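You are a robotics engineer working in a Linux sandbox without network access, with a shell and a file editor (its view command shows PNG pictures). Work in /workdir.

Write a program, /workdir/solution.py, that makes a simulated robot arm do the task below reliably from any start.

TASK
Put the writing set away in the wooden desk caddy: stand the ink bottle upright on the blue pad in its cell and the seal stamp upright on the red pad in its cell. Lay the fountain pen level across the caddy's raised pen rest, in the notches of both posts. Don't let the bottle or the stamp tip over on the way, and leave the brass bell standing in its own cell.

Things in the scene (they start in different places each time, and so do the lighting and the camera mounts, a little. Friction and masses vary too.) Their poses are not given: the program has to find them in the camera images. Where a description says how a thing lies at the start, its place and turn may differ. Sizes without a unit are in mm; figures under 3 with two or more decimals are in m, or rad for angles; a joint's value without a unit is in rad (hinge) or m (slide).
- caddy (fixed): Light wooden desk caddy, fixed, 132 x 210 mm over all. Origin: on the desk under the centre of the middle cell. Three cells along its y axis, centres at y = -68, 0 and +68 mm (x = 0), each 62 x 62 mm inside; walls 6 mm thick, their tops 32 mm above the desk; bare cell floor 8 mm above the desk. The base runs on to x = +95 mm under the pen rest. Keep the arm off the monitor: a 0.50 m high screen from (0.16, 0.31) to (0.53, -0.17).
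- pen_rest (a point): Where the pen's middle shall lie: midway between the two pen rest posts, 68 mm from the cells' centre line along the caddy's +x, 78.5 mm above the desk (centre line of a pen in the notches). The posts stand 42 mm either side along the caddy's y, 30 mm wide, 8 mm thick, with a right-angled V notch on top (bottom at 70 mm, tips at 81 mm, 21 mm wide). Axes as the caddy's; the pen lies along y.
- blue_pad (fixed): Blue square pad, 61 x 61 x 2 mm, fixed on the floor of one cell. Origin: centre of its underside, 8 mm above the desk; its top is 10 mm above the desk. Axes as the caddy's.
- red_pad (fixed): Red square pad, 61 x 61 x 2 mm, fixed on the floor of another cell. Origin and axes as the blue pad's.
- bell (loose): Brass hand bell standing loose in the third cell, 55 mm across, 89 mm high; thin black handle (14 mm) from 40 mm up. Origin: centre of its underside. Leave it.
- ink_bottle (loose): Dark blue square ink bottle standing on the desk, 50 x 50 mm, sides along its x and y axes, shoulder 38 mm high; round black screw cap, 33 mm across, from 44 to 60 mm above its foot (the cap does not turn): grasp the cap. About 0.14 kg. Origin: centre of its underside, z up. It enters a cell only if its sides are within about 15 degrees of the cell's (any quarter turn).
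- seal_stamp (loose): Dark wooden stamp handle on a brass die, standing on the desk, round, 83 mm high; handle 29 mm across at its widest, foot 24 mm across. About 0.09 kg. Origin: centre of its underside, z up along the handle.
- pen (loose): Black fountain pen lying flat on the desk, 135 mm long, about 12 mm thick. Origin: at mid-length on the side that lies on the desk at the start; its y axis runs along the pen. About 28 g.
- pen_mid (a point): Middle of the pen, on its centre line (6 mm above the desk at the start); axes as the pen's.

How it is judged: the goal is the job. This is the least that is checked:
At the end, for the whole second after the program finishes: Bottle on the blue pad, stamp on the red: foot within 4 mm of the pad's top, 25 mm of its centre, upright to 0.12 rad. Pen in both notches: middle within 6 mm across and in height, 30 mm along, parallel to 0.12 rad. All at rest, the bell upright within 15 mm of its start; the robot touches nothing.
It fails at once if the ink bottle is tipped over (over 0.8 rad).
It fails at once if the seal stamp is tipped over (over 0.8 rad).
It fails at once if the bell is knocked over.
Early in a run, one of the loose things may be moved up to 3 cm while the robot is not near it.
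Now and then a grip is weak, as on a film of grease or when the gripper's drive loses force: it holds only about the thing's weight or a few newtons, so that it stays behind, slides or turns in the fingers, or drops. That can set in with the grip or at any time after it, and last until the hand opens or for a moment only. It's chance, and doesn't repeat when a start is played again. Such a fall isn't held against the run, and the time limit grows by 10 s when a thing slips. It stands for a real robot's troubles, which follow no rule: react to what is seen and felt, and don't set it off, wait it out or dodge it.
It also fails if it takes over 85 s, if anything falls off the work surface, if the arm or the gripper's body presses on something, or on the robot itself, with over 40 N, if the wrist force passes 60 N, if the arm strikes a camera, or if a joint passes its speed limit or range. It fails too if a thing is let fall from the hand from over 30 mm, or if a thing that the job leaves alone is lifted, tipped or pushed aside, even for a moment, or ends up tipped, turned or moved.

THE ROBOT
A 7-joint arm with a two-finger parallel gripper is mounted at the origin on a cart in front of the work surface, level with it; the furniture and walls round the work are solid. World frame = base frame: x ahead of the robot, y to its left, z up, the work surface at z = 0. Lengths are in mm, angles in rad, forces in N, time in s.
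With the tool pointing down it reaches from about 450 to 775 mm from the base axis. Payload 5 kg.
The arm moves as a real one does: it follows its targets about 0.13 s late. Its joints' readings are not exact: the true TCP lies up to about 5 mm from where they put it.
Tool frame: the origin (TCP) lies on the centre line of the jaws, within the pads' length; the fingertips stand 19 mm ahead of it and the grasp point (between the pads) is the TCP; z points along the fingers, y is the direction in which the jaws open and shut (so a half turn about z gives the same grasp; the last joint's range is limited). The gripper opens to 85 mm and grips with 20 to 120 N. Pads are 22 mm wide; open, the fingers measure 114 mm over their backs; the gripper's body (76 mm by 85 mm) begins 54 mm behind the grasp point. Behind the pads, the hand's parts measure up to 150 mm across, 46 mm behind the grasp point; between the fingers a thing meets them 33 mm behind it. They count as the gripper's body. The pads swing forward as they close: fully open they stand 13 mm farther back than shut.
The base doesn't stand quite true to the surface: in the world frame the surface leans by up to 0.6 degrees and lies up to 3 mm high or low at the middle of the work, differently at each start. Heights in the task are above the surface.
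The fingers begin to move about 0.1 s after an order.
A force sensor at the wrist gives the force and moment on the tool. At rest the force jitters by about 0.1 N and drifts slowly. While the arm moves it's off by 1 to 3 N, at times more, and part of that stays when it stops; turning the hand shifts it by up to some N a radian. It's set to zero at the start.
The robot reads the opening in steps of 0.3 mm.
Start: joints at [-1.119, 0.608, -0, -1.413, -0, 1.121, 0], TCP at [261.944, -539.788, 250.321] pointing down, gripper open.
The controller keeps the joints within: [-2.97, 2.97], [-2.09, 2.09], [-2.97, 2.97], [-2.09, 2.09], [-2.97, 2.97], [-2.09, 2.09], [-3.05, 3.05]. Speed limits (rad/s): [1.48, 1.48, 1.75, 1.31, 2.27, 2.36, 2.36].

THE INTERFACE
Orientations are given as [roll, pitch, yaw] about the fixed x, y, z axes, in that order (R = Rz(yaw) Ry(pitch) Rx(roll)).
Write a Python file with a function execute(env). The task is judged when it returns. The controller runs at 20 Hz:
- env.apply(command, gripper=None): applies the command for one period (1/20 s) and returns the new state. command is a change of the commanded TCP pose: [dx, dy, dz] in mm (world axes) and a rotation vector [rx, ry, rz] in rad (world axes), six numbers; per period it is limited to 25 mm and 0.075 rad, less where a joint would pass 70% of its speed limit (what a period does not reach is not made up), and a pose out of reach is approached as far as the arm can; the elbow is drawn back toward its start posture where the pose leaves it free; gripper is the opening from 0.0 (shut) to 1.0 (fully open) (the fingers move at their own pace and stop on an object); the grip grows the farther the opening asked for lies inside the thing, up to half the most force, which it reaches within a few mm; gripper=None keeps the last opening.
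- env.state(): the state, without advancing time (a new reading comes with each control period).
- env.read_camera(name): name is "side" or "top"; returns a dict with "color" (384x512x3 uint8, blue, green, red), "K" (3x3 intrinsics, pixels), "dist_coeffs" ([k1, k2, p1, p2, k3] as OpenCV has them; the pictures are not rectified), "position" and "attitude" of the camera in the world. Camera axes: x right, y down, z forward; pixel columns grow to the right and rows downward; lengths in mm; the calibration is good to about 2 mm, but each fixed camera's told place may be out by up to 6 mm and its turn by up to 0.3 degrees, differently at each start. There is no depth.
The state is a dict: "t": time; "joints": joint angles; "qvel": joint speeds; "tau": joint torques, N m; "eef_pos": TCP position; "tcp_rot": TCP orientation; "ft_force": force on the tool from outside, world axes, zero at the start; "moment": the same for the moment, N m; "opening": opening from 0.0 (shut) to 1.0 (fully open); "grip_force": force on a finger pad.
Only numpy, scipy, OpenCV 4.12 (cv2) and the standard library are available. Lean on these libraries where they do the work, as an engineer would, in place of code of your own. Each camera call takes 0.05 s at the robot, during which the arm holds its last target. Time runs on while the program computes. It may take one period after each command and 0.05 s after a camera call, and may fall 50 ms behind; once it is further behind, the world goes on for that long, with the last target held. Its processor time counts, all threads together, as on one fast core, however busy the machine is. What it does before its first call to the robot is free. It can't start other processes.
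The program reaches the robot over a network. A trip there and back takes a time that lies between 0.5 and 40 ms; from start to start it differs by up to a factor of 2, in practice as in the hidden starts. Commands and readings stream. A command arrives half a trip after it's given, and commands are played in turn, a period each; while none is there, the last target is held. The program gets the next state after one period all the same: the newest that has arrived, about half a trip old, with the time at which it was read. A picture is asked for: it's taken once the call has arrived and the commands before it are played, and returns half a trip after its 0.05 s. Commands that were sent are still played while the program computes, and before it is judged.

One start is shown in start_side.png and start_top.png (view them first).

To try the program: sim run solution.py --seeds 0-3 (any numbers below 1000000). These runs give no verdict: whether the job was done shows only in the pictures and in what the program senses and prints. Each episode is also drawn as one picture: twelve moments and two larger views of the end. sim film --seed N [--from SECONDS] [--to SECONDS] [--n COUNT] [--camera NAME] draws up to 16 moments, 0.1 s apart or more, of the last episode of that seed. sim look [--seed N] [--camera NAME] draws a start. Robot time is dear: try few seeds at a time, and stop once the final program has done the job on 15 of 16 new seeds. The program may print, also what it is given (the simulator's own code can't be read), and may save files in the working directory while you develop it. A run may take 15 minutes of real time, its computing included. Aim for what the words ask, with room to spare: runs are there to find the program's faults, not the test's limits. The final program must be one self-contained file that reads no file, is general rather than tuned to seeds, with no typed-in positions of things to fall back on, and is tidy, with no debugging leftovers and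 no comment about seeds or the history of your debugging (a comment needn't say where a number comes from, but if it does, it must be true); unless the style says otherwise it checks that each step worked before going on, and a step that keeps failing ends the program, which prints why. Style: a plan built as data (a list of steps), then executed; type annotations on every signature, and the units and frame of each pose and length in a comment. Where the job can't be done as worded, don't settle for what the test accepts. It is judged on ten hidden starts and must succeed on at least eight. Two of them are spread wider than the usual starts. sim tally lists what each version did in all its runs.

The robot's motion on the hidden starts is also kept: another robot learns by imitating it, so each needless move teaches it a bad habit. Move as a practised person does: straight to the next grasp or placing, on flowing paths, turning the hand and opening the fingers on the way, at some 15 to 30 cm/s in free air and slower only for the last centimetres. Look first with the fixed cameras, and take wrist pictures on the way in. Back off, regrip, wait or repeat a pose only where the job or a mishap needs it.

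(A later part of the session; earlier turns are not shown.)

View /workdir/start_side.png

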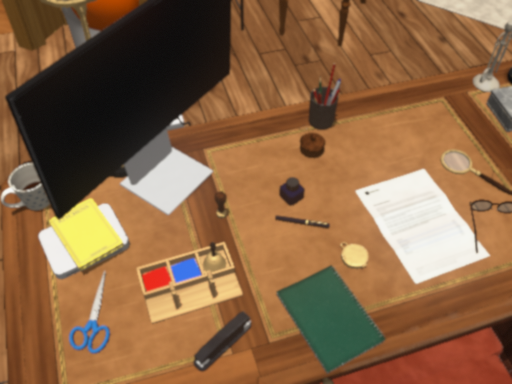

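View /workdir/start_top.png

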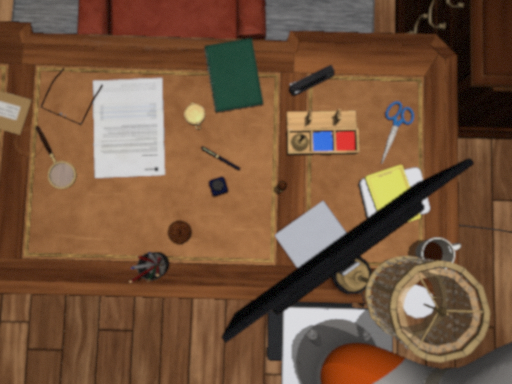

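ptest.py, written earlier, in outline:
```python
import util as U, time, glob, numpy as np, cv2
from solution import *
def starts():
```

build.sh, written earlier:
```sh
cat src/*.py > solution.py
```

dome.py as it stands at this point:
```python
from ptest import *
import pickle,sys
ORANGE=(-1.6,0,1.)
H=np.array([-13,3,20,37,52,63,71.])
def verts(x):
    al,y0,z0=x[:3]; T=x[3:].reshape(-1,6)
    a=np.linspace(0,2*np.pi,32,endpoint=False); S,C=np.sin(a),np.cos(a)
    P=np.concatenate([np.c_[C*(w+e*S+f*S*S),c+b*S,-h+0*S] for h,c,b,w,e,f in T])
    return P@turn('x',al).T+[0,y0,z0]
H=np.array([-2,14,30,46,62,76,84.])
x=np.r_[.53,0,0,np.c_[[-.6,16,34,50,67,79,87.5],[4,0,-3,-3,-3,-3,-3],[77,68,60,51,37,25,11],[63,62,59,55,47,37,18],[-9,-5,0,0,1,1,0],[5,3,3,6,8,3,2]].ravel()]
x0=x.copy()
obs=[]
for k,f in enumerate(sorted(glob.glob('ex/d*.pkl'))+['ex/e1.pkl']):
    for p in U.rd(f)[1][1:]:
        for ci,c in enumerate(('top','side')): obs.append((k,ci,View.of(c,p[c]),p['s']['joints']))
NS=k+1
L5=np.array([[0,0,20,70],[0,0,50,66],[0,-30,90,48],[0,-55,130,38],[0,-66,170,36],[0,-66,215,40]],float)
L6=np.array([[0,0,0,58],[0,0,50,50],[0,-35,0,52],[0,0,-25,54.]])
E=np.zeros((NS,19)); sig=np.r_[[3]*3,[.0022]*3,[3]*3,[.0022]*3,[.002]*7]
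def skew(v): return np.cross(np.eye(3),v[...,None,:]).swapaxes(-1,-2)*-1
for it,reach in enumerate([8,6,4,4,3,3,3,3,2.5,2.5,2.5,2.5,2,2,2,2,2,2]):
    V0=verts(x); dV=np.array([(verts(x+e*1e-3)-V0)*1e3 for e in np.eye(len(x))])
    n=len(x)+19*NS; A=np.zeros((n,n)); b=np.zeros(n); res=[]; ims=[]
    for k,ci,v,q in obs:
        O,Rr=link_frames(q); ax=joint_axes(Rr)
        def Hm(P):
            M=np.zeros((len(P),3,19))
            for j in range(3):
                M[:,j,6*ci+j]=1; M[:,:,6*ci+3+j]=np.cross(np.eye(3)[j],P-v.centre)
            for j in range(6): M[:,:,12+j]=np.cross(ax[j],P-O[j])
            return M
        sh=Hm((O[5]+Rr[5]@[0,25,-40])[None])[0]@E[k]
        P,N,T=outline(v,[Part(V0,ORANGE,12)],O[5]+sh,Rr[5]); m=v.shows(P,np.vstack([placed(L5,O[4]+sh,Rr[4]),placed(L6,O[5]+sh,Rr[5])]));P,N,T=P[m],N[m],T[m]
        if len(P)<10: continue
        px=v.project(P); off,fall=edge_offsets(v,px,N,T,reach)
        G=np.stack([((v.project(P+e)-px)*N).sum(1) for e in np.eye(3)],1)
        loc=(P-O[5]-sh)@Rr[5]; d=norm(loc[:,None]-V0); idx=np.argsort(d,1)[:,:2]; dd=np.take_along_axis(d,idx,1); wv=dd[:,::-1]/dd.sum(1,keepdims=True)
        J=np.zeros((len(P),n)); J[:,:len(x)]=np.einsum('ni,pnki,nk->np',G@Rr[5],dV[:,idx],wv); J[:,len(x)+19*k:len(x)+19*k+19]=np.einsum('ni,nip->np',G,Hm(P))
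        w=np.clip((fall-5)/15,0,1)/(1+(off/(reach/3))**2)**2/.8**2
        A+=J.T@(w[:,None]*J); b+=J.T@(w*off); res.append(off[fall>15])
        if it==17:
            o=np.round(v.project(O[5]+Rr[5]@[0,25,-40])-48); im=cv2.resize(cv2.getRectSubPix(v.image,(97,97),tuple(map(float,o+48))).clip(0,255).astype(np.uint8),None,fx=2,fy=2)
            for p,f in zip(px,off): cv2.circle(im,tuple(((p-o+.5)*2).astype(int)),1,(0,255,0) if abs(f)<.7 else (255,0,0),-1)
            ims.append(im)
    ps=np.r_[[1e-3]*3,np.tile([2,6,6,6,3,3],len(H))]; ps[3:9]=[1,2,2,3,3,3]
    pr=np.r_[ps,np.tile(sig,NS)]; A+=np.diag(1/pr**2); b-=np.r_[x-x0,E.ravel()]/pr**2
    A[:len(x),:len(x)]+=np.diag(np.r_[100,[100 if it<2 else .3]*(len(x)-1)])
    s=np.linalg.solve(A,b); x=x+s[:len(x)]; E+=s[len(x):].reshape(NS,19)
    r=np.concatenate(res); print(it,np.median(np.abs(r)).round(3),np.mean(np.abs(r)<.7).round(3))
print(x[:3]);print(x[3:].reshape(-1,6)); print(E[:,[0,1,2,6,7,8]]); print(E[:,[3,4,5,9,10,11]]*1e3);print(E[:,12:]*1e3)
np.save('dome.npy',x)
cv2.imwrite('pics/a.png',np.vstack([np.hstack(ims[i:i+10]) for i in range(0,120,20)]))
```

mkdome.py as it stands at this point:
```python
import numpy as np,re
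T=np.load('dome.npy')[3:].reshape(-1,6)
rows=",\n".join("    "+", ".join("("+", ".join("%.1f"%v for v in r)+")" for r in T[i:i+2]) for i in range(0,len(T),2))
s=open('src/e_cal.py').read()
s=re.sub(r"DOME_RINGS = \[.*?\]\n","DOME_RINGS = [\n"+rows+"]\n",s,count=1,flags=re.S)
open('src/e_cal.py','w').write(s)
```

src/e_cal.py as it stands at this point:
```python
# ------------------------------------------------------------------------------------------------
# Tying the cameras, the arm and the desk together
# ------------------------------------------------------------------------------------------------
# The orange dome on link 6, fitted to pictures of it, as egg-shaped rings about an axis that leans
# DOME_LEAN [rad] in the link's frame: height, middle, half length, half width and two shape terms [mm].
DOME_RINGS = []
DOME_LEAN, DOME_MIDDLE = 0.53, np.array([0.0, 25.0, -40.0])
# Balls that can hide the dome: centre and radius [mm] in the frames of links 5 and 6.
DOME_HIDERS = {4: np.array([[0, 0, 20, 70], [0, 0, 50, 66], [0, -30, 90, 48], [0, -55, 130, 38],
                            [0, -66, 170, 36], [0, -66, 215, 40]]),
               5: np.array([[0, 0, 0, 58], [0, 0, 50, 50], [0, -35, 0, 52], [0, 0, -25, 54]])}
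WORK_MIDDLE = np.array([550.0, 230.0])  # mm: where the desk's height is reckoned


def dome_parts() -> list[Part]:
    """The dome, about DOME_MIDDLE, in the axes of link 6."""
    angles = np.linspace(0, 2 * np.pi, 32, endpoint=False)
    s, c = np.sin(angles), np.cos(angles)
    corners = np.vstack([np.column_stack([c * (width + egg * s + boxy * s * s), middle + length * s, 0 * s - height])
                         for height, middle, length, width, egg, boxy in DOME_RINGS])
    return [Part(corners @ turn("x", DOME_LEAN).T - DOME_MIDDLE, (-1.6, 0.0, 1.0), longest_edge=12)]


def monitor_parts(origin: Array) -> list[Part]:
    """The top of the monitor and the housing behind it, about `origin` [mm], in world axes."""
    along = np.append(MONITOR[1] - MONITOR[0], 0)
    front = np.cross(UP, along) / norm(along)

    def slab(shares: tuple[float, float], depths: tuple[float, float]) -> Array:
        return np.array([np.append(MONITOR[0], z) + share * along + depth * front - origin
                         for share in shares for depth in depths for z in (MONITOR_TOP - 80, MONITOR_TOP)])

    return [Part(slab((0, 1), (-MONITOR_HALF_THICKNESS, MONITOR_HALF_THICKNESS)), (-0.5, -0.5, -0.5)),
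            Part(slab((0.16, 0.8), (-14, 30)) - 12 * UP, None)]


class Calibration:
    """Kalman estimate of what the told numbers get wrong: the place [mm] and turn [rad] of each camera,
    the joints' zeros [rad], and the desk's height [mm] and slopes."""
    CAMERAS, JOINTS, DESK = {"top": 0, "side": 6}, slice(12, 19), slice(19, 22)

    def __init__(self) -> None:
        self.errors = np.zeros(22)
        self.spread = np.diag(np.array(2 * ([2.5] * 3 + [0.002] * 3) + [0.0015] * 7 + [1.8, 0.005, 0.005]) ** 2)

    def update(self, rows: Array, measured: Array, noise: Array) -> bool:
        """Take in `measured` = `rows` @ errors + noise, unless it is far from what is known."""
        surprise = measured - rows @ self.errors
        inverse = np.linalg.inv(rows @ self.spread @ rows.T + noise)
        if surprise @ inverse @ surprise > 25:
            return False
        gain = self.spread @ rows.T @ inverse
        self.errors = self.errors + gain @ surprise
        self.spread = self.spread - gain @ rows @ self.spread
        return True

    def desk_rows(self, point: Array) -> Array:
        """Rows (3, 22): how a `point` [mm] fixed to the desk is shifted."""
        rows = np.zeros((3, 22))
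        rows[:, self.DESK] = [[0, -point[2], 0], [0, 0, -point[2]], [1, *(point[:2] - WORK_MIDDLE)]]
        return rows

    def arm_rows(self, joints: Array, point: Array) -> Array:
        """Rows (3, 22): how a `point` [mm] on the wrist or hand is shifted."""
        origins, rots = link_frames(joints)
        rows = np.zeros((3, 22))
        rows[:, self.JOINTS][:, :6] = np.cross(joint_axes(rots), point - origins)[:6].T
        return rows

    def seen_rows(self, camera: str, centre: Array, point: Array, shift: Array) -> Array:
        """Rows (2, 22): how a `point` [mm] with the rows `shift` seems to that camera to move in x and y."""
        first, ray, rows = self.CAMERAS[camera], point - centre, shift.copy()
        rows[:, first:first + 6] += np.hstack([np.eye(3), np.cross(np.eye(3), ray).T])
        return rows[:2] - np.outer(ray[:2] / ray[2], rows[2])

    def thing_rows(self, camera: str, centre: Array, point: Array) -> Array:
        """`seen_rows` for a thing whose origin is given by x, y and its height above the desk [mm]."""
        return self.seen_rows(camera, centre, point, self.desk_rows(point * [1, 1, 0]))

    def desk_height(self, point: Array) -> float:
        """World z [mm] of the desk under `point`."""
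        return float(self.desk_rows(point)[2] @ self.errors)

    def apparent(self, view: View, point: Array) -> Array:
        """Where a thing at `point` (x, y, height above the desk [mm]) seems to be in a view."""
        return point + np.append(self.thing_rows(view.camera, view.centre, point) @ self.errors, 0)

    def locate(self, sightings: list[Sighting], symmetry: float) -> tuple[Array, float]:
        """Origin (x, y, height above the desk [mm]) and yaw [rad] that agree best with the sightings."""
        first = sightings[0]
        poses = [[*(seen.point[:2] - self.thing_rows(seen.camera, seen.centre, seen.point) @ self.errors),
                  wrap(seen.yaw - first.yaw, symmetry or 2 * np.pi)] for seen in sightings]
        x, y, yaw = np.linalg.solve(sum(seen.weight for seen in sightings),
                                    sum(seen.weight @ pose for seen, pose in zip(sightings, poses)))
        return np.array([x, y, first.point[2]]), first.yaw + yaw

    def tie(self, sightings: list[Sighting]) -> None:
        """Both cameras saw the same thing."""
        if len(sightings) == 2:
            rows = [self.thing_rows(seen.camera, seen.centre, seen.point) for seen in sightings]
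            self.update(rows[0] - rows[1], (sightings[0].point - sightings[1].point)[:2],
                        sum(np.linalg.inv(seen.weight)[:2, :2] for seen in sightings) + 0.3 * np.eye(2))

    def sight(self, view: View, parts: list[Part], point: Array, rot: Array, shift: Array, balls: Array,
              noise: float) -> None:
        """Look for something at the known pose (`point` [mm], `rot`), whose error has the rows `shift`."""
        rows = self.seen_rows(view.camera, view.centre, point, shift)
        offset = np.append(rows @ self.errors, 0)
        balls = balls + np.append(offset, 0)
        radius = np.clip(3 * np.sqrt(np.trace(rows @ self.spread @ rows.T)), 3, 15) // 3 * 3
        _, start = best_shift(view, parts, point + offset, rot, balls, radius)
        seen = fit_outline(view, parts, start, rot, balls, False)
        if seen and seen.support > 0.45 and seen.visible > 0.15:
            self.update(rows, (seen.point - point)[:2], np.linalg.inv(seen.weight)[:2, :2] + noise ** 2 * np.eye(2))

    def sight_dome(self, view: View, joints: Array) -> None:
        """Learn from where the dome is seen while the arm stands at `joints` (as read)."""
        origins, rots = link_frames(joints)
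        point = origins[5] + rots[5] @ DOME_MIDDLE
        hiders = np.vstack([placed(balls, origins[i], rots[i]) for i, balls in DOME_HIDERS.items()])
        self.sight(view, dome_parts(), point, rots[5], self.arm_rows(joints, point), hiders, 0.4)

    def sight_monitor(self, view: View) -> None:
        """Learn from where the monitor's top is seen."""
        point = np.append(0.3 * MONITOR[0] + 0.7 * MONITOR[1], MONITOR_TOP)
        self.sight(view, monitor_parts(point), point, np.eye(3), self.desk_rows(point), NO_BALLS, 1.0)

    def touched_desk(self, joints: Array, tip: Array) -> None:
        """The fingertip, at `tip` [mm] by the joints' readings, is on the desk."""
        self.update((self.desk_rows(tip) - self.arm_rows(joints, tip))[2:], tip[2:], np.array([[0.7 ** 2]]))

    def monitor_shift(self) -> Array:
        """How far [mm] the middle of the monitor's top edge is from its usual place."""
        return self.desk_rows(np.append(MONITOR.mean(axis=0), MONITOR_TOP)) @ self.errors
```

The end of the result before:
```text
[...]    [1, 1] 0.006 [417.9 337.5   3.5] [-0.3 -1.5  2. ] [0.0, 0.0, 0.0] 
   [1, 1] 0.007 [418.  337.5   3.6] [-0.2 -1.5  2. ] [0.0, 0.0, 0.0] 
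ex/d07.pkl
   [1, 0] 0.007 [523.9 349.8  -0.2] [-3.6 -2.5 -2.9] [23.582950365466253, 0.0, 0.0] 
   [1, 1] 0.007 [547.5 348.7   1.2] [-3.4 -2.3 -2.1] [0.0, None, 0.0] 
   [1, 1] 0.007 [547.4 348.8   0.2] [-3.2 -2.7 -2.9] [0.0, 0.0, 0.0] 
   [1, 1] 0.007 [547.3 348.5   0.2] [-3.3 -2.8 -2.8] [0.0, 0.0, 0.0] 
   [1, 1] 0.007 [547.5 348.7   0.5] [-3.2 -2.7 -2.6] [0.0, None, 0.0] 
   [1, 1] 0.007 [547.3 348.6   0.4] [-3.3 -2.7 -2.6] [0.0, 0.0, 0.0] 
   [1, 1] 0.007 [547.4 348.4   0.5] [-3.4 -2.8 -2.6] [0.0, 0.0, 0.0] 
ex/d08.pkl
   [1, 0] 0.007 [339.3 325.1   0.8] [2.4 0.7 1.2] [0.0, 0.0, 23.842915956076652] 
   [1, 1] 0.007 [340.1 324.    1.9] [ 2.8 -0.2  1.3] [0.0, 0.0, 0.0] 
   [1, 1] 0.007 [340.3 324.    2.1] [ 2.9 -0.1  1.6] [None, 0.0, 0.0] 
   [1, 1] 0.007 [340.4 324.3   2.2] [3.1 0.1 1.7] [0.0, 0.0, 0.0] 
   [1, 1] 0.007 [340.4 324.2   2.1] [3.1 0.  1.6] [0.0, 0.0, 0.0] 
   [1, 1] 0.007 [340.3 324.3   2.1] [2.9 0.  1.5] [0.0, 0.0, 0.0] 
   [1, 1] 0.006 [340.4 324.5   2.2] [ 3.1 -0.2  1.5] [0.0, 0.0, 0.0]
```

```bash
cd /workdir; python3 - <<'E'
import re
s=open('dome.py').read()
a=s.index("H=np.array"); b=s.index("obs=[]")
s=s[:a]+'''H=np.array([0,13,30,45,58,67,73.])
def verts(x):
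    al,y0,z0=x[:3]; T=x[3:].reshape(-1,8)
    a=np.linspace(0,2*np.pi,32,endpoint=False); S,C=np.sin(a),np.cos(a)
    P=np.concatenate([np.c_[C*(w+e*S+f*S*S),c+b*S,-(h+h1*S+h2*S*S)] for h,h1,h2,c,b,w,e,f in T])
    return P@turn('x',al).T+[0,y0,z0]
x=np.r_[.71,0,0,(np.array([[-15.4,-13.7,4,5.1,75.9,63,-9.3,5.6],[13.5,0,0,-4.1,62.3,61.5,-4.3,.5],[30,0,0,-8,56.6,56.9,.4,3.6],[45,0,0,-9,45.7,51.3,1,10],[59.2,0,0,-10.4,32.6,44.6,2.1,8.7],[67.1,0,0,-12.4,22,36.1,2.4,-1],[73.5,0,0,-12.6,8.6,19.2,.9,0]])+[13.55,0,0,-1.1,0,0,0,0]).ravel()]
x0=x.copy()
'''+s[b:]
s=s.replace("np.tile([2,6,6,6,3,3],len(H))]; ps[3:9]=[1,2,2,3,3,3]","np.tile([2,1e-2,1e-2,4,4,4,3,3],len(H))]; ps[3:11]=4").replace("reshape(-1,6)","reshape(-1,8)")
open('dome.py','w').write(s)
s=open('mkdome.py').read().replace("reshape(-1,6)","reshape(-1,8)").replace("T[i:i+2]","T[i:i+2]").replace('"%.1f"%v','"%.1f"%(round(v,1)+0.)')
open('mkdome.py','w').write(s)
s=open('src/e_cal.py').read()
s=s.replace("DOME_LEAN [rad] in the link's frame: height, middle, half length, half width and two shape terms [mm].","DOME_LEAN [rad] in the link's frame: height, slant, sag, middle, half length, half width, taper, bulge [mm].").replace("= 0.53, np","= 0.71, np")
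a=s.index("    corners = np.vstack([np.column_stack([c *"); b=s.index("    return [Part(corners @")
s=s[:a]+'''    corners = np.vstack([np.column_stack([c * (width + taper * s + bulge * s * s), middle + length * s,
                                          -height - slant * s - sag * s * s])
                         for height, slant, sag, middle, length, width, taper, bulge in DOME_RINGS])
'''+s[b:]
open('src/e_cal.py','w').write(s)
E
python3 dome.py | sed -n '18,26p'; python3 mkdome.py; sh build.sh; cat > t2.py <<'E'
from ptest import *
D=starts();P=U.rd('ex/d00.pkl')[1];P3=U.rd('ex/d03.pkl')[1]
def im(d): return np.vstack([cv2.resize(d['top']['color'][60:260,130:370],(480,400),interpolation=cv2.INTER_CUBIC),cv2.resize(d['side']['color'][110:310,150:390],(480,400),interpolation=cv2.INTER_CUBIC)])
cv2.imwrite('pics/a.png',np.vstack([np.hstack([im(d) for d in (D[21],P[0],P[1],P[4])]),np.hstack([im(d) for d in (P[6],P3[0],P3[1],P3[2])])]))
V=[View.of(c,D[21][c]) for c in ('top','side')];sc=Scene(V);print(sc.pose(PEN))
E
python3 t2.py
```

View /workdir/pics/a.png

```text
17 0.203 0.909
[ 0.71  0.   -0.  ]
[[ -1.7  -14.02   3.74   4.35  76.06  62.97  -9.52   5.89]
 [ 26.96  -0.     0.    -2.82  60.41  61.16  -7.18   5.04]
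 [ 44.48  -0.    -0.    -7.45  53.82  56.64  -1.6    7.19]
 [ 59.84  -0.    -0.    -9.57  43.06  50.68   0.15  13.3 ]
 [ 73.46  -0.    -0.   -11.37  30.78  44.07   1.63  12.06]
 [ 81.14   0.     0.   -13.07  23.39  35.91   2.4   -2.13]
 [ 87.96   0.     0.   -13.76   9.86  17.13   0.75  -0.42]]
(array([570.26,  14.12,   0.  ]), np.float64(0.007489105479542309))
```

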